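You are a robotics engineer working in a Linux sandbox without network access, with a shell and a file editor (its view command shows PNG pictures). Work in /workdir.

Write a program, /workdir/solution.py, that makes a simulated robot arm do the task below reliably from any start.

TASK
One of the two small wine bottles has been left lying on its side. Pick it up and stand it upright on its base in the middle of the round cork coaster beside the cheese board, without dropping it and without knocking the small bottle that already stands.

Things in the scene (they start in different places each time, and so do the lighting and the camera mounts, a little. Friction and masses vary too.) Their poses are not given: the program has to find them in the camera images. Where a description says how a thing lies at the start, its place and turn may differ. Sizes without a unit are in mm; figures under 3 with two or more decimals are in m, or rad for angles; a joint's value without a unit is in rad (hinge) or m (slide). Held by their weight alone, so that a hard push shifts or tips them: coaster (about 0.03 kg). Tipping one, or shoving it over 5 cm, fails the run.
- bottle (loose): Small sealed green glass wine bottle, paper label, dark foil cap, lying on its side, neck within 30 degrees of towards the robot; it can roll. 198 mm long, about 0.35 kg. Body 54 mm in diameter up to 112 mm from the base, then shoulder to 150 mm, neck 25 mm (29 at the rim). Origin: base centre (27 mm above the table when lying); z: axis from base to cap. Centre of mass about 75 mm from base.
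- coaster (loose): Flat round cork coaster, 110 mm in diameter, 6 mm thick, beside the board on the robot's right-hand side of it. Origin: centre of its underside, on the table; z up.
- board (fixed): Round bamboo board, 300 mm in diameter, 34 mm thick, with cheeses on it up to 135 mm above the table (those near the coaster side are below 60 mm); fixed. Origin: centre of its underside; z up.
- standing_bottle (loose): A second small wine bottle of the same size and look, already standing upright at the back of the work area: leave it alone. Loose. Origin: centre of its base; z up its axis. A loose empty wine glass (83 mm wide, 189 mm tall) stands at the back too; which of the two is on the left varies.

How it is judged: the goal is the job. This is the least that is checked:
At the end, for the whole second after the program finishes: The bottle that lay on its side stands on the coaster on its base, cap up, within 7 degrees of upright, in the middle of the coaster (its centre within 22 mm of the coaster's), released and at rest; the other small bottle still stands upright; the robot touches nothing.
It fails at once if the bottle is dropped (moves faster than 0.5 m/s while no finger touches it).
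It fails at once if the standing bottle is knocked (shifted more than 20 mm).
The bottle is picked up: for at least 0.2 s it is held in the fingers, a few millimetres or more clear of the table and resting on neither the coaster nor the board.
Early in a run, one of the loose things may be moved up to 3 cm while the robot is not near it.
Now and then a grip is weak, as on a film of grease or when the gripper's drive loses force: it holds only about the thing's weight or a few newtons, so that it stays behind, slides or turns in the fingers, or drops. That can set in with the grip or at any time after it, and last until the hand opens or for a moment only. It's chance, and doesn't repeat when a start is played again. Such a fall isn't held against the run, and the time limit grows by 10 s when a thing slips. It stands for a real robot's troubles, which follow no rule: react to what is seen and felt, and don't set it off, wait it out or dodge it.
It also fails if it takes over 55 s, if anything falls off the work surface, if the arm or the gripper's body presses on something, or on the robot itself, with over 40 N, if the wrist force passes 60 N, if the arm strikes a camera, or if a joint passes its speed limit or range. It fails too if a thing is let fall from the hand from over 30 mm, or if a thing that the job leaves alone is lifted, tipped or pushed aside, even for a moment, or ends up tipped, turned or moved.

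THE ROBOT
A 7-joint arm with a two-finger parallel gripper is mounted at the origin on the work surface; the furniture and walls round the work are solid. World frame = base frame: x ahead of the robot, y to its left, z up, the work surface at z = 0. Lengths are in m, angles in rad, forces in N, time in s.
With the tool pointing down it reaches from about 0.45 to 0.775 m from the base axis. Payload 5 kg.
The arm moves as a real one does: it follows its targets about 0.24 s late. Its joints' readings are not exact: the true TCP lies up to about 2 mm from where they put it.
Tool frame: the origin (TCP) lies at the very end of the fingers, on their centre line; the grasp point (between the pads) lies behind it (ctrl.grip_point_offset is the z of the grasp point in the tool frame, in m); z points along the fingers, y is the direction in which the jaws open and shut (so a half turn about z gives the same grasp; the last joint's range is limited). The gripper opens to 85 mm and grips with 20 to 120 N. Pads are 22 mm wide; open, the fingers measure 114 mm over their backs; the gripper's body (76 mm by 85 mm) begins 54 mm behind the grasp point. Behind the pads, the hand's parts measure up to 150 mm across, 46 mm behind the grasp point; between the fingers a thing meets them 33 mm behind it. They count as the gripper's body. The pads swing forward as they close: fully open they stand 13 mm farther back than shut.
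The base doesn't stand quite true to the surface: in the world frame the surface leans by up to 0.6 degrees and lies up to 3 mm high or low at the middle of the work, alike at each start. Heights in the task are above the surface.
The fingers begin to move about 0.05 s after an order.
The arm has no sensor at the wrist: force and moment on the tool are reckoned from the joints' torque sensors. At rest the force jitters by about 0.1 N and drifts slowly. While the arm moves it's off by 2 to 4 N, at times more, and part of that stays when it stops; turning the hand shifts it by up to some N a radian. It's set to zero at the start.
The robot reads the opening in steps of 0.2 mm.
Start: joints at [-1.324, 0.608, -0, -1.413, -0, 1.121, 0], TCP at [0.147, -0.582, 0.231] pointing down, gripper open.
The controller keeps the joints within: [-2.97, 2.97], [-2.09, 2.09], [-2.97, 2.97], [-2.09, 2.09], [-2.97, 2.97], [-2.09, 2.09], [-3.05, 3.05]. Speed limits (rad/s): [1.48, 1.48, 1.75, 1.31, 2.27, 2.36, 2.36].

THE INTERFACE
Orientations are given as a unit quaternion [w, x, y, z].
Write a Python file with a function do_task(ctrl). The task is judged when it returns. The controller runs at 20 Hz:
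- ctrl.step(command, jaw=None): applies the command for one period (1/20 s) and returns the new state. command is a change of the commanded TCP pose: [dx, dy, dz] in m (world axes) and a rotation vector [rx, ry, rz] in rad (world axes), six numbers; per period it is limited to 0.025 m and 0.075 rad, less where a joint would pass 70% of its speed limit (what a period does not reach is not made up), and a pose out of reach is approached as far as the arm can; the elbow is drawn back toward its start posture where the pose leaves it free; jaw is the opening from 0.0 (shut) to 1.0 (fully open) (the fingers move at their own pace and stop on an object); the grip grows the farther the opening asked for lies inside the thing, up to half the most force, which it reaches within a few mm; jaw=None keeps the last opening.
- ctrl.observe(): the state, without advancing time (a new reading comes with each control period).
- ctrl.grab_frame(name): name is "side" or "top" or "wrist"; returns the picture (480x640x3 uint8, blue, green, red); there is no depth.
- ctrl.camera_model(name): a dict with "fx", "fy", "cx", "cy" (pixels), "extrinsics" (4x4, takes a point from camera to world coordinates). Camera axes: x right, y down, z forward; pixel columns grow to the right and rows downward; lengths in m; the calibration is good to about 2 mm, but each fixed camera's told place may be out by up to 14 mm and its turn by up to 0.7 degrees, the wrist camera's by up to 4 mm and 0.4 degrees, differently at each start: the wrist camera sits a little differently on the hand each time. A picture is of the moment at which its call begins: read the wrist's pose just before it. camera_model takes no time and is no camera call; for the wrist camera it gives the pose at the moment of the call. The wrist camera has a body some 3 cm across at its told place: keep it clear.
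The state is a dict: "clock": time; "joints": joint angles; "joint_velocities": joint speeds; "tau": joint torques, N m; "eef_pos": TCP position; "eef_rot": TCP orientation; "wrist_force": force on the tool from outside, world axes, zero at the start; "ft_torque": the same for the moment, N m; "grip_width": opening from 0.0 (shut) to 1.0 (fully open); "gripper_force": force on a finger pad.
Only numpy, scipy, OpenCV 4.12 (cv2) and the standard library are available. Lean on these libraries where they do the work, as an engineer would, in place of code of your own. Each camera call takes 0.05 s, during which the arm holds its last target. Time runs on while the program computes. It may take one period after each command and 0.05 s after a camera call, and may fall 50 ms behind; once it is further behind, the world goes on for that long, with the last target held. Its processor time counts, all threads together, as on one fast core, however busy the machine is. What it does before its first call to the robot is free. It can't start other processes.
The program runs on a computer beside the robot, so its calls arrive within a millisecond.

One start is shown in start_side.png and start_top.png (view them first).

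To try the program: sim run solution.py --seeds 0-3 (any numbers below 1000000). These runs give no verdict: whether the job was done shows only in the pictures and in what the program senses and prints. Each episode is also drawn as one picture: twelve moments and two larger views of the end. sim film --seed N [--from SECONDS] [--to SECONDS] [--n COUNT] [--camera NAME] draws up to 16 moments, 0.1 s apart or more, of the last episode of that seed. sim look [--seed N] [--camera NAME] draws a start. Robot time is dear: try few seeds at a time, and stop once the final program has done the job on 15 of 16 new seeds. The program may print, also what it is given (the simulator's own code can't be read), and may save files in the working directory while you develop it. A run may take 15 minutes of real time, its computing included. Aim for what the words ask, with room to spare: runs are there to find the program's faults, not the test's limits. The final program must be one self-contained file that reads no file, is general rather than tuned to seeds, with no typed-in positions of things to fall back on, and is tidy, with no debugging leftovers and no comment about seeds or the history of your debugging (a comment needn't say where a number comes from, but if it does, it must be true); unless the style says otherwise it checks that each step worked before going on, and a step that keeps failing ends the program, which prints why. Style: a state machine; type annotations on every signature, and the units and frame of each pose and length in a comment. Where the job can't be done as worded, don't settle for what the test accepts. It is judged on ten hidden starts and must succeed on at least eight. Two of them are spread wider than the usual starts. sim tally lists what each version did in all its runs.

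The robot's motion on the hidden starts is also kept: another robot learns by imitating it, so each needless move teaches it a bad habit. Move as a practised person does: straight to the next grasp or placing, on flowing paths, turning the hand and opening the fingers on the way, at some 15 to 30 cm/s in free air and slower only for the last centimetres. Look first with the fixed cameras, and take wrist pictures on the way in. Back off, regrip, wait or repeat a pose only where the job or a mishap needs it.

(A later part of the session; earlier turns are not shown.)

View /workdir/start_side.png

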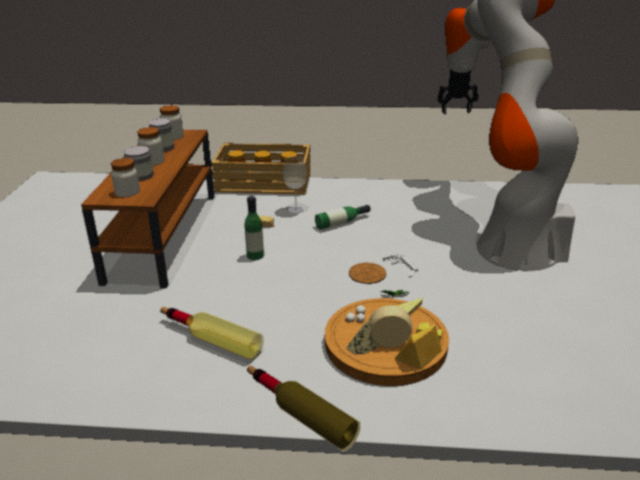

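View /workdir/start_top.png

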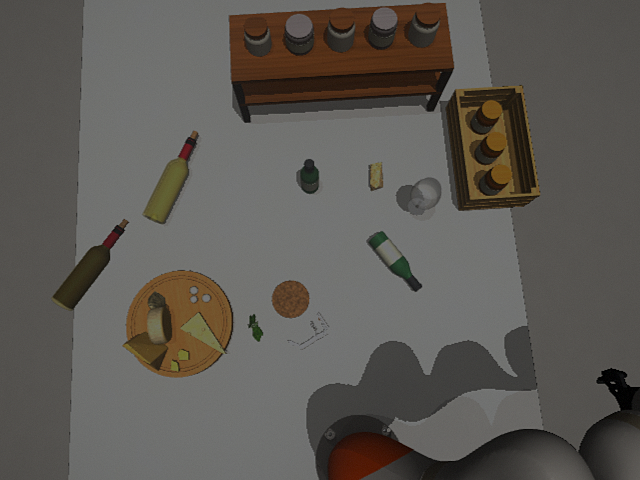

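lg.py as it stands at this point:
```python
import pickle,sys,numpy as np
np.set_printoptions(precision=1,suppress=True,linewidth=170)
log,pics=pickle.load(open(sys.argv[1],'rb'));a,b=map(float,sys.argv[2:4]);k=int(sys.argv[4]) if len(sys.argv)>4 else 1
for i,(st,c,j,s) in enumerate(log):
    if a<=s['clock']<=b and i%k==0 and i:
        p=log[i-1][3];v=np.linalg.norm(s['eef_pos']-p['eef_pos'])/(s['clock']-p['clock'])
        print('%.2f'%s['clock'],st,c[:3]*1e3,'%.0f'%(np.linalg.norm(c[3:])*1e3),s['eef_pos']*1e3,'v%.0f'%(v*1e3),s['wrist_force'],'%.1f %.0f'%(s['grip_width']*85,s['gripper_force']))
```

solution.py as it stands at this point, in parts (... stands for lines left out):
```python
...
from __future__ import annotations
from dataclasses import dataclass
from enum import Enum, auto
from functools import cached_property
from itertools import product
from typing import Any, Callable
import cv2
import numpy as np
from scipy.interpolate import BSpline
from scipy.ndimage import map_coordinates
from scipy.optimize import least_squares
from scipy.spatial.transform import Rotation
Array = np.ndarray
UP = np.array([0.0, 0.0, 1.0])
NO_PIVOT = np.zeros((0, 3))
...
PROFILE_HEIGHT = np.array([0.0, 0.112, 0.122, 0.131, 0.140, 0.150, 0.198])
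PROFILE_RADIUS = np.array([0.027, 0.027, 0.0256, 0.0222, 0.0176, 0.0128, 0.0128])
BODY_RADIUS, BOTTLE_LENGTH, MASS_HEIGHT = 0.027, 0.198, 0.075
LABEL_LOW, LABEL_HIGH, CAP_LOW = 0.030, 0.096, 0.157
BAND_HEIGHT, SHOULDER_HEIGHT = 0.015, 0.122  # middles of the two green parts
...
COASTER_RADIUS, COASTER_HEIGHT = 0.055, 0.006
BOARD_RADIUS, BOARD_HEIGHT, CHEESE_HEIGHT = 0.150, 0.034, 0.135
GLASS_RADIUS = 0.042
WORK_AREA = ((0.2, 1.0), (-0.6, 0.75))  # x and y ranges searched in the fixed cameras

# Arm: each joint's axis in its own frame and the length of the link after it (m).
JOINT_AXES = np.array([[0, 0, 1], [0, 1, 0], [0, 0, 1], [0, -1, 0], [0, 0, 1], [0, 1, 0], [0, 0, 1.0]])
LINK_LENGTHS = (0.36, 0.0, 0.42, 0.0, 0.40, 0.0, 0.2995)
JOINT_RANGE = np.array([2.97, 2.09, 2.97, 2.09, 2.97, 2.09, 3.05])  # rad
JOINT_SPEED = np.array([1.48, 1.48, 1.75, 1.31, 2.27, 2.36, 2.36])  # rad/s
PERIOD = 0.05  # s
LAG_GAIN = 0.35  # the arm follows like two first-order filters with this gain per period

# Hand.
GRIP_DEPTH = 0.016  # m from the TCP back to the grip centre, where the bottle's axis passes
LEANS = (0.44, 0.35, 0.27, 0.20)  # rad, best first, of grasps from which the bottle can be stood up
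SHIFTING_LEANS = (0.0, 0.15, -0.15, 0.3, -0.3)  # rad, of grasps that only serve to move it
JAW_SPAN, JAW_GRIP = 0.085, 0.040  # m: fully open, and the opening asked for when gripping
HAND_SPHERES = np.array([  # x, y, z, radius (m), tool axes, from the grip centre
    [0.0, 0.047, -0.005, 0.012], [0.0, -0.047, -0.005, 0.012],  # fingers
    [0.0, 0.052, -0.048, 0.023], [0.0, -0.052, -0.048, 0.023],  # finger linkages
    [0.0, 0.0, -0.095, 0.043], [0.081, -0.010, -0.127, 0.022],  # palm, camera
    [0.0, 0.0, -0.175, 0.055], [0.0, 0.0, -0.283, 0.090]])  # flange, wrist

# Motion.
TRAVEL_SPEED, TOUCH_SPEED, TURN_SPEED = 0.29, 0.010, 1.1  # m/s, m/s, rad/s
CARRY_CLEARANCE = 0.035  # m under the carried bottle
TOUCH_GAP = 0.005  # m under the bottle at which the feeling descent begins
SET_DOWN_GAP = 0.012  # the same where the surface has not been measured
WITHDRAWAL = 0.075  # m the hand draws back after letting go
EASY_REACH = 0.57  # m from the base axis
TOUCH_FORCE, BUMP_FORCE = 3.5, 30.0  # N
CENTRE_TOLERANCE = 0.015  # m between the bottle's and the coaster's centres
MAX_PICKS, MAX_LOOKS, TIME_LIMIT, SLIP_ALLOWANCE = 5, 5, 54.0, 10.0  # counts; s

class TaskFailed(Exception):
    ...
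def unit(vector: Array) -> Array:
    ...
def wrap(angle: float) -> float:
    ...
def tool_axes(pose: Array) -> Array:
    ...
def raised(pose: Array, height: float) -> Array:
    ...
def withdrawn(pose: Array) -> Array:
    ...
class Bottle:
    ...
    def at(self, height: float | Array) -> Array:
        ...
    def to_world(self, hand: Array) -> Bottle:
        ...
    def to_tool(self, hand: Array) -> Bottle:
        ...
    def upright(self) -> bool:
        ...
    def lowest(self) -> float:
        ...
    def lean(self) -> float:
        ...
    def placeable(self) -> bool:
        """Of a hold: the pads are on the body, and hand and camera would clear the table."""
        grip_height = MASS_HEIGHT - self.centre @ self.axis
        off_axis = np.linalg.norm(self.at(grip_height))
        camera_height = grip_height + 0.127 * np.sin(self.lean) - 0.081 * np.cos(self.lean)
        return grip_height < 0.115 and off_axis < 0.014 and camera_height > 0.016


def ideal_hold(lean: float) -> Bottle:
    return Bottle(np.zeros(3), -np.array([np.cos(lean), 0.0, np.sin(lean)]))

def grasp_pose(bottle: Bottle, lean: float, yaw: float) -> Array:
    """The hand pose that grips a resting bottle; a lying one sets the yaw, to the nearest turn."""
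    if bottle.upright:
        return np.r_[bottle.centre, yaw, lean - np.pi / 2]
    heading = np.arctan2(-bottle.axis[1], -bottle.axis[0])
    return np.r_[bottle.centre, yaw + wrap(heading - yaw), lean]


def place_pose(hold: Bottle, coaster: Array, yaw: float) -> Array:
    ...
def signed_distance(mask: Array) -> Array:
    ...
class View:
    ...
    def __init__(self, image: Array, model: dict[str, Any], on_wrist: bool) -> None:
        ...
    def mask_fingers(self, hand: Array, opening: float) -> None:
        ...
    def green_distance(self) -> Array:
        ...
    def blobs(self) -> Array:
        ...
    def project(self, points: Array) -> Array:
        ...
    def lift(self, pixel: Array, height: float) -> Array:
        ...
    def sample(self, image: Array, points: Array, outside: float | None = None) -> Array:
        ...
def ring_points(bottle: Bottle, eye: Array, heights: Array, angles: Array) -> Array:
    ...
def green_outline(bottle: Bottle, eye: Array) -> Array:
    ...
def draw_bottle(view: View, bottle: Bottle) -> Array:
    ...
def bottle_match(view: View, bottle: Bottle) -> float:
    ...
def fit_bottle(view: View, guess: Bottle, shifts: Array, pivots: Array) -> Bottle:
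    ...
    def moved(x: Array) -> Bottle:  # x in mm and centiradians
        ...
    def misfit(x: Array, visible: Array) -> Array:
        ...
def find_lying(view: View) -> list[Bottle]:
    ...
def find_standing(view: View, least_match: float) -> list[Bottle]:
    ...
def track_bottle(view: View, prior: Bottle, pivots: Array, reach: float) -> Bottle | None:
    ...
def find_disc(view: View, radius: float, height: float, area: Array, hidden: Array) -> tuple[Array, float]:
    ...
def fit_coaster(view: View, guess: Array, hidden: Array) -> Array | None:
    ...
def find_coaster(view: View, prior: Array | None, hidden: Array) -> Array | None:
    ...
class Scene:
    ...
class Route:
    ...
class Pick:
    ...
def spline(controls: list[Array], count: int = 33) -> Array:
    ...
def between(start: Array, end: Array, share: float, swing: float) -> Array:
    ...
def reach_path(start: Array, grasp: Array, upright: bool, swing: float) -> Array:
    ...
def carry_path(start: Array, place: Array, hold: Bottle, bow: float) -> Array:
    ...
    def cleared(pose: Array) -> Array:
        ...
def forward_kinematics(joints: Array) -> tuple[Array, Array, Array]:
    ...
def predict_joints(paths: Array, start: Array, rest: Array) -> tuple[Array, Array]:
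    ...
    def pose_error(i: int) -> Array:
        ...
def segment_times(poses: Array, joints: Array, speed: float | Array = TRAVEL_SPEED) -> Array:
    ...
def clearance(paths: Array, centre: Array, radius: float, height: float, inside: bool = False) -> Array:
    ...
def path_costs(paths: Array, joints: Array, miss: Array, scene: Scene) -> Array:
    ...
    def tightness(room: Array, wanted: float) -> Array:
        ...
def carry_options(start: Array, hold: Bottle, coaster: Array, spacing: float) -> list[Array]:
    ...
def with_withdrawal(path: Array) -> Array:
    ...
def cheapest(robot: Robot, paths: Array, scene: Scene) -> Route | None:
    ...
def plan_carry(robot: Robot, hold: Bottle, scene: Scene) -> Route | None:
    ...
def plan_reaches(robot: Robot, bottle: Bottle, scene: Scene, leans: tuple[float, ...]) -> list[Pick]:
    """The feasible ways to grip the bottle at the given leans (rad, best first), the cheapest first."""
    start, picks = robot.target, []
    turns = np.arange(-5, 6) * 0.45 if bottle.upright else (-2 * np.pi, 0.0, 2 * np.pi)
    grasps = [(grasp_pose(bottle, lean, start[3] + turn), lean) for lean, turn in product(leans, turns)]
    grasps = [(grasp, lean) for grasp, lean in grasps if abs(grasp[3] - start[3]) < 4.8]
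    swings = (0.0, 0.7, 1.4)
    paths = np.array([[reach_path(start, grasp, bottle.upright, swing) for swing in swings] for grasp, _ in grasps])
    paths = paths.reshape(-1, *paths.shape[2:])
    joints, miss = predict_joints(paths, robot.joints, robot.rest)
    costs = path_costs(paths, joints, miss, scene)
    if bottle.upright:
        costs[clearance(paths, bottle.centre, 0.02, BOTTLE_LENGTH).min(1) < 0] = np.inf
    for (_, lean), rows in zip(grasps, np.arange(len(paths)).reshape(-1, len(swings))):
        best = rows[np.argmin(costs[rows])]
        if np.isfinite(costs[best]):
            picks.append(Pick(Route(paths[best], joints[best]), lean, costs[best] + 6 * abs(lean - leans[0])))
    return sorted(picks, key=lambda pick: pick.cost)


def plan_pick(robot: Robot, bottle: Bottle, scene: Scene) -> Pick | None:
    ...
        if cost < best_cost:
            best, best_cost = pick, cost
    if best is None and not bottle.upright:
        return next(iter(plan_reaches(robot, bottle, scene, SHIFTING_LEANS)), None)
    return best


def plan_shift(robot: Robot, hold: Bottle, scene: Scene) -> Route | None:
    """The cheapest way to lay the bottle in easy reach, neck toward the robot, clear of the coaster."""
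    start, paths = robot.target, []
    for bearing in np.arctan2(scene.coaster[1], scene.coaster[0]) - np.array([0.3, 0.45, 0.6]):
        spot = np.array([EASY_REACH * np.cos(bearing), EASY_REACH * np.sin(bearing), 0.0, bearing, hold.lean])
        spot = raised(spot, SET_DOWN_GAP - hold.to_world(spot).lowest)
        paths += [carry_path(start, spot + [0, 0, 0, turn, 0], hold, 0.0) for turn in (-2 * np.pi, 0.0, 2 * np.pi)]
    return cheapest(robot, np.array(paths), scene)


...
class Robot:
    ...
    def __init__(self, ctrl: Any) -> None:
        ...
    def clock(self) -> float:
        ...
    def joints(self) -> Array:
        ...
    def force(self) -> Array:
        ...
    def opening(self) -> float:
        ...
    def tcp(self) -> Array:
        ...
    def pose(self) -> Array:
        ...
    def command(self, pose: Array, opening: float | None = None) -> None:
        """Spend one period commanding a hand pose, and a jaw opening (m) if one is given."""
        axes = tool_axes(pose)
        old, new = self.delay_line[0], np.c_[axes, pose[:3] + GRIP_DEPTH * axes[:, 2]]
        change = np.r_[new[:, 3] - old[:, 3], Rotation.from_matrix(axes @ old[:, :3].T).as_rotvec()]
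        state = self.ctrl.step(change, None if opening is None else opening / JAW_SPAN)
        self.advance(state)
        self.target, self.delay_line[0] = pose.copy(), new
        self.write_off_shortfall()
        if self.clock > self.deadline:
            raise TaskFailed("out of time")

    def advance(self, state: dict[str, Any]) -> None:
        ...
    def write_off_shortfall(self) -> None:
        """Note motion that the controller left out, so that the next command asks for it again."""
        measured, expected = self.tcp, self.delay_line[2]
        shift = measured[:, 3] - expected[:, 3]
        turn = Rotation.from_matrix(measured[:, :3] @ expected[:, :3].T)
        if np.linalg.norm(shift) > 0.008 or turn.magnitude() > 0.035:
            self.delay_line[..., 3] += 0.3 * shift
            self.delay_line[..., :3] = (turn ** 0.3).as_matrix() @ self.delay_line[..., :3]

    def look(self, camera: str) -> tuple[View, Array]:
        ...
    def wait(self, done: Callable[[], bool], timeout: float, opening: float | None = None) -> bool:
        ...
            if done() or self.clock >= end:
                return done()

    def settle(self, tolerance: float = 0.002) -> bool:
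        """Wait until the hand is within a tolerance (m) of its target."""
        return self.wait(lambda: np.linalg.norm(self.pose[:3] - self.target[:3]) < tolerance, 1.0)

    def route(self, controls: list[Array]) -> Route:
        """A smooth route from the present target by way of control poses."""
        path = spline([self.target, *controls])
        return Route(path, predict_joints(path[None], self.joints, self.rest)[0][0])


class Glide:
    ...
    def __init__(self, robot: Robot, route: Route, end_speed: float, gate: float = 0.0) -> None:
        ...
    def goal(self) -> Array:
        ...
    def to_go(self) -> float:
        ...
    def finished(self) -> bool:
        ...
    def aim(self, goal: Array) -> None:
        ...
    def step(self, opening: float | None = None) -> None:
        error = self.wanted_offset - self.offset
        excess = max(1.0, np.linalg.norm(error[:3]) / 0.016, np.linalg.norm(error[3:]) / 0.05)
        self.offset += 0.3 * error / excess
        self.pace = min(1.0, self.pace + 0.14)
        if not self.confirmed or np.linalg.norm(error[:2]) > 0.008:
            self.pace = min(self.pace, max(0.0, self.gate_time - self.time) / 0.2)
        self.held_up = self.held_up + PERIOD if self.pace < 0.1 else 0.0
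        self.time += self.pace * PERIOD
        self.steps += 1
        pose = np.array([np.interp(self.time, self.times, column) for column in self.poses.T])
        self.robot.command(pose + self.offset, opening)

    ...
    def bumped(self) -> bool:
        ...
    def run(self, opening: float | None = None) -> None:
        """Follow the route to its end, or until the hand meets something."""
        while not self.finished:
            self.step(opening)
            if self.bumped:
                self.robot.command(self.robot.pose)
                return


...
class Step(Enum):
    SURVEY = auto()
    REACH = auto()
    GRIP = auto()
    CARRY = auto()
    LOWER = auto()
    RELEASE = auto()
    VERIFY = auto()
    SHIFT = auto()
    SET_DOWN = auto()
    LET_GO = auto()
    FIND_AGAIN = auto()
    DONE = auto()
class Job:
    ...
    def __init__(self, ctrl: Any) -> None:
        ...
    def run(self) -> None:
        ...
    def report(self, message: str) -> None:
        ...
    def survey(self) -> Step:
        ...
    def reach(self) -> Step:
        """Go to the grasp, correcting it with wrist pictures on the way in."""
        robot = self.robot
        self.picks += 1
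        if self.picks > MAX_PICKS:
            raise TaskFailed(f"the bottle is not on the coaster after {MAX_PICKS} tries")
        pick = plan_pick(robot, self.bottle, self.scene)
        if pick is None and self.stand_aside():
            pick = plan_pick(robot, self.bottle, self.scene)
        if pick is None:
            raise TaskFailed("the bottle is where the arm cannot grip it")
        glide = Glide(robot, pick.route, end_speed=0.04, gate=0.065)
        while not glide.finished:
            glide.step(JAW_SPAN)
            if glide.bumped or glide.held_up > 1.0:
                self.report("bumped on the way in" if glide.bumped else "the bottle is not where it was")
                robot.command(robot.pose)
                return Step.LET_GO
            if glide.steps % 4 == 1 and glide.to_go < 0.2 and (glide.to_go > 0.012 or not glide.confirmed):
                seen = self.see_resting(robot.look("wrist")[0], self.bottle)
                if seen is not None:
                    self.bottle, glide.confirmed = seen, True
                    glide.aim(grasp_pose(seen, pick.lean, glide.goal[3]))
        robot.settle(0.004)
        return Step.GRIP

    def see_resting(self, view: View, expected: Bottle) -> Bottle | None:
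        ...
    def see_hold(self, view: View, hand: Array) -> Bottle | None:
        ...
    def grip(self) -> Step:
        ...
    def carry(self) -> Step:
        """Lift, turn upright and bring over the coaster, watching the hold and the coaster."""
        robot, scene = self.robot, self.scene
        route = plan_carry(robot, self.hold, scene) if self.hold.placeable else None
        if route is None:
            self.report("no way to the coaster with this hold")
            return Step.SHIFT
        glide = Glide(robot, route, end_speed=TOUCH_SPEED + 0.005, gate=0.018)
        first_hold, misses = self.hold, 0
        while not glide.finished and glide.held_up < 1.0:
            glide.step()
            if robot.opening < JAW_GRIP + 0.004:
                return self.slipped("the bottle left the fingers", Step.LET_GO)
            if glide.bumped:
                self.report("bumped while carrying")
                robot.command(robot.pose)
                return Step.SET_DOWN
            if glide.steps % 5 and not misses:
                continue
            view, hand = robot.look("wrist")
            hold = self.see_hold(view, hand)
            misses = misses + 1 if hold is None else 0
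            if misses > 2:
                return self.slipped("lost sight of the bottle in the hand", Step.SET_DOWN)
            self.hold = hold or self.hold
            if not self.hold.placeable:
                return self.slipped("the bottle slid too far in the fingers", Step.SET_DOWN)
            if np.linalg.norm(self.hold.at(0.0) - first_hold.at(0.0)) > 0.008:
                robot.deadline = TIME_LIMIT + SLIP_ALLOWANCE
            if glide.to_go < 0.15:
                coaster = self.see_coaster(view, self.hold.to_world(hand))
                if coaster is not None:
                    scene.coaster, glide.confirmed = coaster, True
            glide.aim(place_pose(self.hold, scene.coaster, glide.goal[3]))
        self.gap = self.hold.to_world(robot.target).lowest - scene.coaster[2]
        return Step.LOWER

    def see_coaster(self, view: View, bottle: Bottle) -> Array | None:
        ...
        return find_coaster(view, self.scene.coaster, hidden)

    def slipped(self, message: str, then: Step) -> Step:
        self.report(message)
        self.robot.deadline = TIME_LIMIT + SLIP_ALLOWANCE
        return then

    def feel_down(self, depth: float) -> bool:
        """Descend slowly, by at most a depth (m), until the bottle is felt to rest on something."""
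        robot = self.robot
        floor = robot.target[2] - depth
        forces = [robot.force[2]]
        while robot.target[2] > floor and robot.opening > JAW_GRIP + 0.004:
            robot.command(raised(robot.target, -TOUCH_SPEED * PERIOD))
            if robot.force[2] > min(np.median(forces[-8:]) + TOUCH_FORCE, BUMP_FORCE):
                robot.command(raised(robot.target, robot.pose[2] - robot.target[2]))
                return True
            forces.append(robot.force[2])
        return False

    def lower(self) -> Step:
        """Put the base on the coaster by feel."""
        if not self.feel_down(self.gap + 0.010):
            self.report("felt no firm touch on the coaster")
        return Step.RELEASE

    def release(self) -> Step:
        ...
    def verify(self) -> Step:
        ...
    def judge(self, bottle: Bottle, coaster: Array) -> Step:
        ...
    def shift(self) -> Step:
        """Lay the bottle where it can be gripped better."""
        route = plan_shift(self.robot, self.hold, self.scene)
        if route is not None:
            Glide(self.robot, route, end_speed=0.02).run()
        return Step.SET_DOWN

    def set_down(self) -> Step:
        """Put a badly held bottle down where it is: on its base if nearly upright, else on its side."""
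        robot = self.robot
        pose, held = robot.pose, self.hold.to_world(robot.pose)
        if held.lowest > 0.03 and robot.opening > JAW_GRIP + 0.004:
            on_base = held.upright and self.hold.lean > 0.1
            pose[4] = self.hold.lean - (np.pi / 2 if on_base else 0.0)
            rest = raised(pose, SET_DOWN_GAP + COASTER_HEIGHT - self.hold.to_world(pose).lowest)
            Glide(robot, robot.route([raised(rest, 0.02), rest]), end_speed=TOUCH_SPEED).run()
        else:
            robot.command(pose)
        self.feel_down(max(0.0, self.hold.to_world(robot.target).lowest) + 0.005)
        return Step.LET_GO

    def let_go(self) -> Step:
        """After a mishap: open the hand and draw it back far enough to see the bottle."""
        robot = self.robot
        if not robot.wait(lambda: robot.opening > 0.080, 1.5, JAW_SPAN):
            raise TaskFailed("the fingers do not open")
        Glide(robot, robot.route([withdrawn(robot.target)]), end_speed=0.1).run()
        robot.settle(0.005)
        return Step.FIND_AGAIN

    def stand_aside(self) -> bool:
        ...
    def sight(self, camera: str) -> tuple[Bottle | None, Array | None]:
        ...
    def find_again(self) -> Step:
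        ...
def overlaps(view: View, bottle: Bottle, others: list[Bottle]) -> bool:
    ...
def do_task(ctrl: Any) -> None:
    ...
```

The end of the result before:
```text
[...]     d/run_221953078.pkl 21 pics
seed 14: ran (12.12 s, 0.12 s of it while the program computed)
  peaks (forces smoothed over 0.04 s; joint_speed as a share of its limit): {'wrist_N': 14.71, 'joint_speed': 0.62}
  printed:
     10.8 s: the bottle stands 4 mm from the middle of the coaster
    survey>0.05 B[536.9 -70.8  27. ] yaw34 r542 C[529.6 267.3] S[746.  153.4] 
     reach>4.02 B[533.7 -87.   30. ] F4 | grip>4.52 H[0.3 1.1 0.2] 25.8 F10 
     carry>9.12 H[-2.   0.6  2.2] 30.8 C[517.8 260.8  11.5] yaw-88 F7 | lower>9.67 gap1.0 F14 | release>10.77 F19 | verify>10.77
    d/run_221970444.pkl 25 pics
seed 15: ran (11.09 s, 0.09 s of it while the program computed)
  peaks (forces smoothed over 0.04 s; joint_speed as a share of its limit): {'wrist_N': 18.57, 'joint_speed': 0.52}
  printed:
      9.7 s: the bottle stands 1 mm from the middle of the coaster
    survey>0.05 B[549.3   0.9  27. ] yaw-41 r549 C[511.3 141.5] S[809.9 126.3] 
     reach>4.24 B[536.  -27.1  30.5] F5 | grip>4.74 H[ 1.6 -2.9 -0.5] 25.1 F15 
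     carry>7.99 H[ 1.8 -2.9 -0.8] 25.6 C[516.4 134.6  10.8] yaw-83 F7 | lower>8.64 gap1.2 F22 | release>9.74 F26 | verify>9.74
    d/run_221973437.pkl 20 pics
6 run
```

```bash
cd /workdir; python3 lg.py d/run_221967407.pkl 5.4 8.0; cat > hs.py <<'E'
import solution as S,pickle,numpy as np,cv2,sys,glob
from scipy.spatial.transform import Rotation as Ro
np.set_printoptions(precision=1,suppress=True,linewidth=170)
def hand_of(s):
    R=Ro.from_quat(s['eef_rot'],scalar_first=True).as_matrix()
    return np.r_[s['eef_pos']-.016*R[:,2],np.arctan2(R[0,1],-R[1,1]),np.arctan2(R[2,0],-R[2,2])],R
if __name__=='__main__':
  for f in sys.argv[1:]:
    log,pics=pickle.load(open(f,'rb'));hold=S.ideal_hold(.44);I=[];print(f)
    for n,st,s,m,im in pics:
        if n!='wrist' or st not in('grip','carry'):continue
        hand,R=hand_of(s);v=S.View(im,m,True);v.mask_fingers(hand,s['grip_width']*.085)
        b=S.track_bottle(v,hold.to_world(hand),R[:,1][None],.05)
        if b:hold=b.to_tool(hand)
        rows=np.nonzero(v.green[:,280:380].mean(1)>.5)[0]
        print('%.2f'%s['clock'],b and round(S.bottle_match(v,b),3),hold.centre*1e3,'%.1f'%np.degrees(hold.lean),'roll %.2f'%np.degrees(R[2,1]),rows[:1],rows[rows<380][-1:],round(s['gripper_force']),round(s['grip_width']*85,1))
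E
python3 hs.py d/run_221952440.pkl d/run_221970444.pkl; python3 - <<'E'
from hs import *
for f in sorted(glob.glob('d/run*')):
    log,pics=pickle.load(open(f,'rb'));n,st,s,m,im=[p for p in pics if p[0]=='wrist'][0];h,R=hand_of(s);E=m['extrinsics'];print((E[:3,3]-h[:3])@R*1e3,np.degrees(np.arcsin(E[:3,2]@R))[:2],m['fx'])
E
```

```text
5.43 shift [ 0.1 -0.  -1.5] 0 [ 548.6 -140.7   39.5] v55 [ 1.2 -0.6 -1.6] 52.9 63
5.48 shift [ 0.1 -0.  -1.5] 0 [ 549.5 -141.    37.2] v51 [ 1.8 -1.1 -2.4] 52.9 63
5.53 shift [ 0.1 -0.  -1.5] 0 [ 550.2 -141.3   35. ] v46 [ 1.5 -0.5 -2.4] 52.9 63
5.58 shift [ 0.1 -0.  -1.5] 0 [ 550.7 -141.4   32.9] v42 [ 1.7 -0.9 -2. ] 52.9 63
5.63 shift [ 0.1 -0.  -1.5] 0 [ 551.1 -141.6   31.1] v38 [ 1.8 -0.5 -1.7] 52.9 63
5.68 shift [ 0.  -0.  -1.2] 0 [ 551.3 -141.6   29.3] v35 [ 2.5 -0.8 -2.1] 52.9 63
5.73 set_down [-0.8  0.2  7.2] 4 [ 551.5 -141.7   27.6] v34 [ 2.8 -1.1 -1.6] 52.9 63
5.78 set_down [ 0.   0.  -0.5] 0 [ 551.6 -141.7   26.4] v24 [ 3.2 -1.3 -3. ] 52.9 63
5.83 set_down [ 0.   0.  -0.5] 0 [ 551.5 -141.7   26.4] v2 [ 3.  -1.4 -2. ] 52.9 63
5.88 set_down [ 0.   0.  -0.5] 0 [ 551.4 -141.7   26.8] v8 [ 3.4 -2.1 -1.4] 52.9 63
5.93 set_down [ 0.   0.  -0.5] 0 [ 551.4 -141.7   27.2] v8 [ 3.4 -1.7 -1. ] 52.9 63
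5.98 set_down [ 0.   0.  -0.5] 0 [ 551.4 -141.7   27.4] v4 [ 3.5 -1.7 -1.2] 52.9 63
6.03 set_down [ 0.   0.  -0.5] 0 [ 551.3 -141.7   27.4] v1 [ 3.4 -1.6 -1.3] 52.9 63
6.08 set_down [ 0.   0.  -0.5] 0 [ 551.3 -141.6   27.3] v3 [ 3.3 -1.4 -1.2] 52.9 63
6.13 set_down [ 0.   0.  -0.5] 0 [ 551.3 -141.6   27. ] v5 [ 2.9 -1.3 -1.3] 52.9 63
6.18 set_down [ 0.   0.  -0.5] 0 [ 551.3 -141.6   26.7] v6 [ 3.  -1.4 -1.1] 52.9 63
6.23 set_down [ 0.   0.  -0.5] 0 [ 551.2 -141.6   26.3] v8 [ 3.2 -1.2 -1. ] 52.9 63
6.28 set_down [ 0.   0.  -0.5] 0 [ 551.2 -141.6   25.9] v8 [ 2.5 -1.2 -0.6] 52.9 63
6.33 set_down [ 0.   0.  -0.5] 0 [ 551.2 -141.6   25.4] v9 [ 2.6 -1.3 -1. ] 52.9 63
6.38 set_down [ 0.   0.  -0.5] 0 [ 551.2 -141.6   25. ] v9 [ 2.7 -1.4 -0.9] 52.9 63
6.43 set_down [ 0.   0.  -0.5] 0 [ 551.2 -141.6   24.5] v10 [ 2.9 -0.8 -0.6] 52.9 63
6.48 set_down [ 0.   0.  -0.5] 0 [ 551.2 -141.6   24. ] v10 [ 2.7 -1.  -1. ] 52.9 63
6.53 set_down [ 0.   0.  -0.5] 0 [ 551.2 -141.6   23.5] v10 [ 2.5 -0.9 -0.7] 52.9 63
6.58 set_down [ 0.   0.  -0.5] 0 [ 551.2 -141.6   23. ] v10 [ 2.6 -0.6 -0.7] 52.9 63
6.63 set_down [ 0.   0.  -0.5] 0 [ 551.2 -141.6   22.5] v10 [ 2.1  0.2 -0.6] 52.9 63
6.68 set_down [ 0.   0.  -0.5] 0 [ 551.2 -141.6   22. ] v10 [ 2.  -0.1 -1. ] 52.9 63
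6.73 set_down [ 0.   0.  -0.5] 0 [ 551.2 -141.6   21.5] v10 [ 2.2 -0.  -1.7] 52.9 63
6.78 set_down [ 0.   0.  -0.5] 0 [ 551.2 -141.6   21.1] v10 [ 1.8 -0.  -1.9] 52.9 63
6.83 set_down [ 0.   0.  -0.5] 0 [ 551.2 -141.6   20.5] v10 [ 2.1  0.5 -2.4] 52.9 63
6.88 set_down [ 0.   0.  -0.5] 0 [ 551.2 -141.6   20.1] v10 [ 2.   0.3 -2.2] 52.9 63
6.93 set_down [ 0.   0.  -0.5] 0 [ 551.2 -141.6   19.6] v10 [ 2.5  0.9 -2.6] 52.9 63
6.98 set_down [ 0.   0.  -0.5] 0 [ 551.2 -141.6   19. ] v10 [ 2.4  0.9 -2.4] 52.9 63
7.03 set_down [ 0.   0.  -0.5] 0 [ 551.2 -141.6   18.6] v10 [ 1.9  1.3 -2.1] 52.9 63
7.08 set_down [ 0.   0.  -0.5] 0 [ 551.2 -141.6   18.1] v10 [ 2.   1.2 -1.9] 52.9 63
7.13 set_down [ 0.   0.  -0.5] 0 [ 551.2 -141.6   17.6] v10 [ 1.6  1.  -1.8] 52.9 63
7.18 set_down [ 0.   0.  -0.5] 0 [ 551.2 -141.6   17.1] v10 [ 1.1  0.9 -1.7] 52.9 63
7.23 set_down [ 0.   0.  -0.5] 0 [ 551.2 -141.6   16.6] v10 [ 1.1  0.9 -2. ] 52.9 63
7.28 set_down [ 0.   0.  -0.5] 0 [ 551.2 -141.6   16. ] v10 [ 1.5  1.2 -1.7] 52.9 63
7.33 set_down [ 0.   0.  -0.5] 0 [ 551.2 -141.6   15.5] v10 [ 1.7  1.  -1.5] 52.9 63
7.38 set_down [ 0.   0.  -0.5] 0 [ 551.2 -141.6   15.1] v10 [ 1.8  0.8 -1.5] 52.9 63
7.43 set_down [ 0.   0.  -0.5] 0 [ 551.2 -141.6   14.6] v10 [ 1.6  0.2 -1.5] 52.9 63
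7.48 set_down [ 0.   0.  -0.5] 0 [ 551.2 -141.6   14.1] v10 [ 1.9  0.3 -1.4] 52.9 63
7.53 set_down [ 0.   0.  -0.5] 0 [ 551.2 -141.6   13.7] v7 [-3.6  1.7 20.4] 52.9 66
7.58 set_down [0.  0.  2.4] 0 [ 551.2 -141.6   13.5] v3 [-8.7  3.  37.1] 52.9 67
7.63 let_go [0. 0. 0.] 0 [ 551.3 -141.6   13.5] v1 [-11.1   3.5  43.8] 52.9 68
7.68 let_go [0. 0. 0.] 0 [ 551.4 -141.7   13.1] v8 [1.8 0.4 1.5] 58.7 0
7.73 let_go [0. 0. 0.] 0 [ 551.3 -141.6   13. ] v2 [2.2 0.3 1.6] 65.9 0
7.78 let_go [0. 0. 0.] 0 [ 551.3 -141.6   13.2] v2 [ 2.3 -0.   1.7] 72.8 0
7.83 let_go [0. 0. 0.] 0 [ 551.3 -141.6   13.3] v3 [2.6 0.  1.3] 79.3 0
7.88 let_go [0. 0. 0.] 0 [ 551.3 -141.6   13.4] v2 [2.5 0.2 1.4] 84.6 0
7.93 let_go [0.  0.  1.8] 0 [ 551.3 -141.6   13.5] v2 [2.4 0.1 1.3] 84.9 0
7.98 let_go [0.  0.  3.5] 0 [ 551.3 -141.6   13.6] v3 [ 2.3 -0.1  0.9] 84.9 0
d/run_221952440.pkl
4.17 0.951 [ 0.6 -2.2  0.7] 25.0 roll 0.01 [98] [196] 63 53.0
4.47 0.949 [-0.5 -2.3  1.7] 27.8 roll 0.03 [103] [197] 63 53.0
4.77 0.95 [-0.5 -2.3  1.9] 27.8 roll 0.02 [103] [197] 63 53.0
5.07 0.948 [-0.5 -2.3  1.9] 27.6 roll 0.04 [103] [197] 63 53.0
5.37 0.949 [-0.5 -2.3  2. ] 27.6 roll 0.03 [103] [197] 63 53.0
5.67 0.948 [-0.5 -2.3  2.2] 27.1 roll -0.05 [102] [197] 63 53.0
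5.97 0.947 [-0.4 -2.4  2.2] 27.0 roll -0.11 [102] [197] 63 53.0
6.27 0.952 [-0.4 -2.5  1.8] 27.6 roll -0.15 [102] [196] 63 53.0
6.57 0.951 [-0.4 -2.4  1.7] 27.8 roll -0.11 [103] [196] 63 53.0
6.87 0.951 [-0.3 -2.3  1.7] 27.8 roll -0.04 [102] [196] 63 53.0
7.17 0.951 [-0.3 -2.3  1.6] 27.8 roll -0.00 [102] [196] 63 53.0
7.47 0.951 [-0.3 -2.3  1.6] 27.8 roll 0.00 [102] [196] 63 53.0
d/run_221970444.pkl
4.52 0.968 [0.3 1.1 0.2] 25.8 roll -0.01 [100] [198] 63 52.9
4.82 0.966 [-1.2  1.3  1.6] 28.6 roll -0.03 [107] [199] 60 52.9
5.12 0.967 [-2.1  1.3  2.3] 31.0 roll -0.05 [112] [200] 64 52.9
5.42 0.963 [-2.1  1.3  2.4] 30.8 roll -0.06 [112] [200] 64 52.9
5.72 0.963 [-2.3  1.2  2.8] 30.3 roll -0.11 [112] [201] 64 52.9
6.02 0.965 [-2.4  1.1  3.2] 29.8 roll -0.28 [112] [201] 64 52.9
6.32 0.962 [-2.4  0.9  3.1] 29.7 roll -0.66 [111] [201] 64 52.9
6.62 0.961 [-2.3  0.8  2.9] 29.9 roll -0.74 [112] [201] 64 52.9
6.92 0.958 [-2.2  0.7  2.6] 30.3 roll -0.73 [112] [201] 64 52.9
7.22 0.956 [-2.2  0.8  2.8] 29.8 roll -0.77 [112] [201] 64 52.9
7.52 0.951 [-2.   0.7  2.5] 30.0 roll -0.87 [111] [200] 64 52.9
7.82 0.948 [-2.   0.6  2.4] 30.3 roll -1.00 [111] [200] 64 52.9
8.12 0.954 [-2.   0.4  2.1] 30.9 roll -1.07 [112] [200] 65 52.9
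8.42 0.955 [-2.   0.5  2.1] 30.9 roll -0.94 [112] [200] 65 52.9
8.72 0.958 [-2.   0.6  2.1] 30.9 roll -0.84 [112] [200] 65 52.9
9.02 0.96 [-2.   0.6  2.2] 30.8 roll -0.80 [111] [200] 65 52.9
[  80.8  -10.4 -127.4] [-18.5   0. ] 449.4017949900092
[  80.8  -10.4 -127.4] [-18.5   0. ] 449.4017949900092
[  80.8  -10.4 -127.4] [-18.5   0. ] 449.4017949900092
[  80.8  -10.4 -127.4] [-18.5   0. ] 449.4017949900092
[  80.8  -10.4 -127.4] [-18.5   0. ] 449.4017949900092
[  80.8  -10.4 -127.4] [-18.5   0. ] 449.4017949900092
[  80.8  -10.4 -127.4] [-18.5   0. ] 449.4017949900092
[  80.8  -10.4 -127.4] [-18.5   0. ] 449.4017949900092
```

```bash
cd /workdir; python3 - <<'E'
s=open('solution.py').read()
def rep(a,b):
    global s
    assert s.count(a)==1,(s.count(a),a)
    s=s.replace(a,b)
rep('''        camera_height = grip_height + 0.127 * np.sin(self.lean) - 0.081 * np.cos(self.lean)
        return grip_height < 0.115 and off_axis < 0.014 and camera_height > 0.016


def ideal_hold(lean: float) -> Bottle:
    return Bottle(np.zeros(3), -np.array([np.cos(lean), 0.0, np.sin(lean)]))
''','''        return grip_height < 0.115 and off_axis < 0.014 and grip_height - camera_drop(self.lean) > 0.02


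def camera_drop(lean: float) -> float:
    """How far (m) the wrist camera hangs below the grip centre once the bottle is upright."""
    return CAMERA[0] * np.cos(lean) + CAMERA[2] * np.sin(lean)


def ideal_hold(lean: float) -> Bottle:
    """Grip at the centre of mass, or just enough above it for the camera to clear the table."""
    axis = -np.array([np.cos(lean), 0.0, np.sin(lean)])
    above = max(0.0, 0.029 + camera_drop(lean) - MASS_HEIGHT) if lean in LEANS else 0.0
    return Bottle(-above * axis, axis)
''')
rep('''    if bottle.upright:
        return np.r_[bottle.centre, yaw, lean - np.pi / 2]
    heading = np.arctan2(-bottle.axis[1], -bottle.axis[0])
    return np.r_[bottle.centre, yaw + wrap(heading - yaw), lean]
''','''    point = bottle.centre + bottle.axis * np.linalg.norm(ideal_hold(lean).centre)
    if bottle.upright:
        return np.r_[point, yaw, lean - np.pi / 2]
    heading = np.arctan2(-bottle.axis[1], -bottle.axis[0])
    return np.r_[point, yaw + wrap(heading - yaw), lean]


def most_lean(bottle: Bottle) -> float:
    """The largest lean (rad) at which gripping does not fold the elbow to its limit; 0 if there is none."""
    for lean in LEANS:
        grasp = grasp_pose(bottle, lean, 0.0)
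        if bottle.upright or np.linalg.norm((grasp[:3] + tool_axes(grasp) @ WRIST)[:2]) > NEAREST_WRIST:
            return lean
    return 0.0
''')
rep("[0.081, -0.010, -0.127, 0.022],","[*CAMERA, 0.022],")
rep("[0.0, 0.0, -0.283, 0.090]","[*WRIST, 0.090]")
rep("HAND_SPHERES = np","CAMERA, WRIST = (0.081, -0.010, -0.127), (0.0, 0.0, -0.283)  # m, tool axes, from the grip centre\nHAND_SPHERES = np")
rep("PERIOD = 0.05","NEAREST_WRIST = 0.419  # m from the base axis, with the elbow just short of its limit\nPERIOD = 0.05")
rep('''        glide = Glide(robot, pick.route, end_speed=0.04, gate=0.065)
''','''        glide = Glide(robot, pick.route, end_speed=0.04, gate=0.065)
        # Near the base the lean is settled by the first wrist picture, which is the more exact.
        lean = pick.lean if most_lean(self.bottle) > 0 else LEANS[0]
''')
rep('''                    self.bottle, glide.confirmed = seen, True
                    glide.aim(grasp_pose(seen, pick.lean,''','''                    lean = lean if glide.confirmed else min(lean, most_lean(seen))
                    self.bottle, glide.confirmed = seen, True
                    glide.aim(grasp_pose(seen, lean,''')
rep("np.linalg.norm(error[:2]) > 0.008:","np.linalg.norm(error[:2]) > 0.008 or np.linalg.norm(error[3:]) > 0.08:")
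rep("np.linalg.norm(error[3:]) / 0.05)","np.linalg.norm(error[3:]) / 0.08)")
rep('''        axes = tool_axes(pose)
        old''','''        step = pose - self.target
        pose = self.target + step / max(1.0, np.linalg.norm(step[:3]) / 0.022, np.linalg.norm(step[3:]) / 0.072)
        axes = tool_axes(pose)
        old''')
rep("self.target, self.delay_line[0] = pose.copy(), new","self.target, self.delay_line[0] = pose, new")
rep("turn.magnitude() > 0.035","turn.magnitude() > 0.02")
rep('''    def route(self''','''    def halt(self) -> None:
        """Bring the target back to where the hand is now."""
        here = self.pose
        while np.linalg.norm(here - self.target) > 1e-6:
            self.command(here)

    def route(self''')
rep("self.robot.command(self.robot.pose)","self.robot.halt()")
rep('''                robot.command(robot.pose)
                return Step.LET_GO''','''                robot.halt()
                return Step.LET_GO''')
rep('''                robot.command(robot.pose)
                return Step.SET_DOWN''','''                robot.halt()
                return Step.SET_DOWN''')
rep('''    def feel_down(self, depth: float) -> bool:
        """Descend slowly, by at most a depth (m), until the bottle is felt to rest on something."""''','''    def feel_down(self, depth: float, speed: float) -> bool:
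        """Descend at a speed (m/s), by at most a depth (m); on a touch, stop pressing and start to open."""''')
rep("-TOUCH_SPEED * PERIOD","-speed * PERIOD")
rep("robot.pose[2] - robot.target[2]))","robot.pose[2] - robot.target[2] + 0.0005), JAW_SPAN)")
rep("self.feel_down(self.gap + 0.010)","self.feel_down(self.gap + 0.010, TOUCH_SPEED)")
a=s.index("        pose, held = robot.pose, self.hold.to_world(robot.pose)");b=s.index("    def let_go")
s=s[:a]+'''        pose, held = robot.target.copy(), self.hold.to_world(robot.target)
        on_base = held.upright and self.hold.lean > 0.1
        if held.lowest > 2 * SET_DOWN_GAP and robot.opening > JAW_GRIP + 0.004:
            pose[4] = self.hold.lean - (np.pi / 2 if on_base else 0.0)
            rest = raised(pose, SET_DOWN_GAP - self.hold.to_world(pose).lowest)
            Glide(robot, robot.route([raised(rest, 0.02), rest]), end_speed=TOUCH_SPEED).run()
        depth = max(0.0, self.hold.to_world(robot.target).lowest) + 0.005
        self.feel_down(depth, TOUCH_SPEED if on_base else 0.7 * TOUCH_SPEED)  # on its side it is a harder stop
        return Step.LET_GO

'''+s[b:]
rep("SET_DOWN_GAP = 0.012  # the same where the surface has not been measured","SET_DOWN_GAP = 0.018  # m above z = 0 at which it begins where the surface has not been measured")
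rep("def plan_shift(robot: Robot, hold: Bottle, scene: Scene)","def plan_shift(robot: Robot, hold: Bottle, scene: Scene)")
rep("spot = raised(spot, SET_DOWN_GAP - hold.to_world(spot).lowest)","spot = raised(spot, hold.to_world(start).lowest + TOUCH_GAP - hold.to_world(spot).lowest)")
rep("Glide(self.robot, route, end_speed=0.02).run()","Glide(self.robot, route, end_speed=TOUCH_SPEED).run()")
open('solution.py','w').write(s)
E
mk(){ cat solution.py harness.py > $1; cat >> $1 <<E
def _fault(s,jaw):
    if s.state=='carry':
        s.n=getattr(s,'n',0)+1
    n=getattr(s,'n',0)
    if s.state=='carry' and $2<=n<$2+$3 and s.job.picks==1: return $4/85
    if s.state=='carry' and n==$2+$3 and s.job.picks==1: return 40/85
    return jaw
E
}; declare -f mk > mk.sh
mk f1.py 1 12 57; mk f2.py 22 6 58; mk f3.py 42 4 56
sim run f1.py --seeds 3 | grep -v drawn;sim run f2.py --seeds 4 | grep -v drawn;sim run f3.py --seeds 5 | grep -v drawn; ls -t pics | head -3
```

```text
seed 3: ran (17.58 s, 0.18 s of it while the program computed)
  peaks (forces smoothed over 0.04 s; joint_speed as a share of its limit): {'wrist_N': 12.43, 'joint_speed': 0.44}
  printed:
      4.9 s: the bottle slid too far in the fingers
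     16.2 s: the bottle stands 1 mm from the middle of the coaster
    survey>0.05 B[ 603.4 -215.7   27. ] yaw-16 r641 C[450.1 185.2] S[780.6 127.9] 
     reach>3.77 B[ 598.1 -201.4   32. ] F5 | grip>4.27 H[0.3 0.4 0.6] 25.2 F8 
     carry>4.87 H[10.4  1.9 32.7] 24.4 C[450.1 185.1   6. ] yaw-23 F7 | set_down>6.97 F5 | let_go>7.87 F4 | find_again>8.22 B[ 605.6 -224.4   27. ] yaw-15 r646 C[450.1 185.1] S[780.6 127.9] F4 
     reach>10.53 B[ 600.4 -191.2   31.9] F6 | grip>11.03 H[0.4 0.5 0.8] 25.1 F7 
     carry>14.48 H[0.6 0.5 0.3] 25.3 C[450.9 198.6  10.8] yaw-68 F10 | lower>15.18 gap0.7 F15 | release>16.23 F5 | verify>16.23
    d/run_222087885.pkl 33 pics
1 run
seed 4: stopped at 42.31 s: the program stopped with an error, or used up its computing time (42.31 s, 0.26 s of it while the program computed)
  peaks (forces smoothed over 0.04 s; joint_speed as a share of its limit): {'wrist_N': 17.01, 'joint_speed': 0.43}
  printed:
    Traceback (most recent call last):
      File "/workdir/f2.py", line 1100, in do_task
        f='d/run_%d.pkl'%(_tm.time()*1000%1e9); print(f,len(spy.pics),'pics'); _pk.dump((spy.log,spy.pics),open(f,'wb'))
                                                                               ~~~~~~~~^^^^^^^^^^^^^^^^^^^^^^^^^^^^^^^^^
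    OSError: [Errno 27] File too large
      5.0 s: lost sight of the bottle in the hand
     14.3 s: lost sight of the bottle in the hand
     25.6 s: lost sight of the bottle in the hand
     32.7 s: lost sight of the bottle in the hand
     38.8 s: lost sight of the bottle in the hand
    stopped: the bottle is not on the coaster after 5 tries
    survey>0.05 B[547.5 -76.   27. ] yaw-18 r553 C[561.3 130.7] S[779.2  82.3] 
     reach>4.00 B[560.3 -81.5  27.2] F8 | grip>4.50 H[-0.2 -0.1  1.1] 20.0 F11 
     carry>5.00 H[-0.2 -0.1  1.1] 20.0 C[561.2 130.7   6. ] yaw-23 F7 | set_down>10.05 F8 | let_go>11.15 F6 | find_again>11.50 B[537.7 -63.6  27. ] yaw-23 r541 C[561.2 130.7] S[779.2  82.3] F4 
     reach>13.32 B[547.3 -68.6  26.8] F6 | grip>13.82 H[-0.2 -0.1  1.1] 20.0 F13 
     carry>14.32 H[-0.2 -0.1  1.1] 20.0 C[561.3 130.6   6. ] yaw-28 F6 | set_down>19.43 F6 | let_go>20.52 F6 | find_again>20.88 B[526.  -52.5  27. ] yaw-28 r529 C[561.3 130.6] S[779.2  82.3] F5 
     reach>22.56 B[535.1 -56.1  27. ] F6 | grip>23.06 H[-0.1 -0.1  1.1] 15.5 F12 
     carry>25.56 H[0.3 0.3 0.4] 15.6 C[573.4 132.7   8.8] yaw-92 F7 | set_down>27.71 F8 | let_go>28.86 F5 | find_again>29.16 B[563.3 106.3  75. ] yaw-180 r573 C[573.4 132.7] S[779.2  82.3] F4 
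     reach>31.71 B[569.5 106.7  84.5] F6 | grip>32.21 H[ 0.4 -0.  -0.2] 25.2 F5 
     carry>32.71 H[ 0.4 -0.  -0.2] 25.2 C[576.6 132.5   8.7] yaw-116 F8 | set_down>34.76 F7 | let_go>35.91 F6 | find_again>36.21 B[565.3 110.5  75. ] yaw-180 r576 C[576.6 132.5] S[779.2  82.3] F5 
     reach>37.76 B[572.8 111.5  84.4] F6 | grip>38.26 H[0.3 0.1 0.1] 25.2 F5 
     carry>38.76 H[0.3 0.1 0.1] 25.2 C[576.6 132.4   8.7] yaw-116 F9 | set_down>40.81 F9 | let_go>41.96 F6 | find_again>42.26 B[564.7 113.4  75. ] yaw-180 r576 C[576.6 132.4] S[779.2  82.3] F3
    d/run_222145803.pkl 76 pics
1 run
seed 5: ran (49.84 s, 0.49 s of it while the program computed)
  peaks (forces smoothed over 0.04 s; joint_speed as a share of its limit): {'wrist_N': 13.15, 'joint_speed': 0.45}
  printed:
      5.0 s: lost sight of the bottle in the hand
     14.3 s: lost sight of the bottle in the hand
     23.6 s: lost sight of the bottle in the hand
     32.7 s: lost sight of the bottle in the hand
     41.8 s: lost sight of the bottle in the hand
    stopped: the bottle is not on the coaster after 5 tries
    survey>0.05 B[ 591.7 -138.9   27. ] yaw-28 r608 C[480.9 196.6] S[ 695.5 -251.6] 
     reach>3.97 B[ 614.4 -154.4   29.1] F5 | grip>4.47 H[-0.2 -0.   1. ] 25.2 F9 
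     carry>4.97 H[-0.2 -0.   1. ] 25.2 C[480.8 196.5   6. ] yaw-31 F8 | set_down>10.02 F7 | let_go>11.12 F4 | find_again>11.52 B[ 587.3 -126.2   27. ] yaw-31 r601 C[480.8 196.5] S[ 695.5 -251.6] F3 
     reach>13.30 B[ 586.4 -127.9   28.6] F5 | grip>13.80 H[-0.3 -0.1  1. ] 25.2 F8 
     carry>14.30 H[-0.3 -0.1  1. ] 25.2 C[480.7 196.4   6. ] yaw-35 F9 | set_down>19.35 F7 | let_go>20.45 F4 | find_again>20.80 B[ 561.7 -101.9   27. ] yaw-35 r571 C[480.7 196.4] S[ 695.5 -251.6] F3 
     reach>22.57 B[ 561.1 -103.4   29.1] F4 | grip>23.07 H[-0.3 -0.1  1. ] 25.2 F9 
     carry>23.57 H[-0.3 -0.1  1. ] 25.2 C[480.4 196.2   6. ] yaw-38 F8 | set_down>28.57 F7 | let_go>29.68 F4 | find_again>30.07 B[537.6 -78.8  27. ] yaw-39 r543 C[480.4 196.2] S[ 695.5 -251.6] F5 
     reach>31.66 B[537.1 -79.7  28.5] F4 | grip>32.16 H[-0.2 -0.1  1.1] 20.0 F9 
     carry>32.66 H[-0.2 -0.1  1.1] 20.0 C[480.4 196.3   6. ] yaw-42 F8 | set_down>37.81 F7 | let_go>38.91 F5 | find_again>39.26 B[517.3 -58.9  27. ] yaw-43 r521 C[480.4 196.3] S[ 695.5 -251.6] F2 
     reach>40.83 B[516.9 -58.7  28.1] F4 | grip>41.33 H[-0.2 -0.1  1.1] 15.5 F12 
     carry>41.83 H[-0.2 -0.1  1.1] 15.5 C[480.8 196.3   6. ] yaw-45 F6 | set_down>46.98 F6 | let_go>48.08 F3 | find_again>48.42 B[510.9 -37.5  27. ] yaw-46 r512 C[480.8 196.3] S[ 695.5 -251.6] F2
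    d/run_222204093.pkl 65 pics
1 run
film_13_5.png
film_12_4.png
film_11_3.png
```

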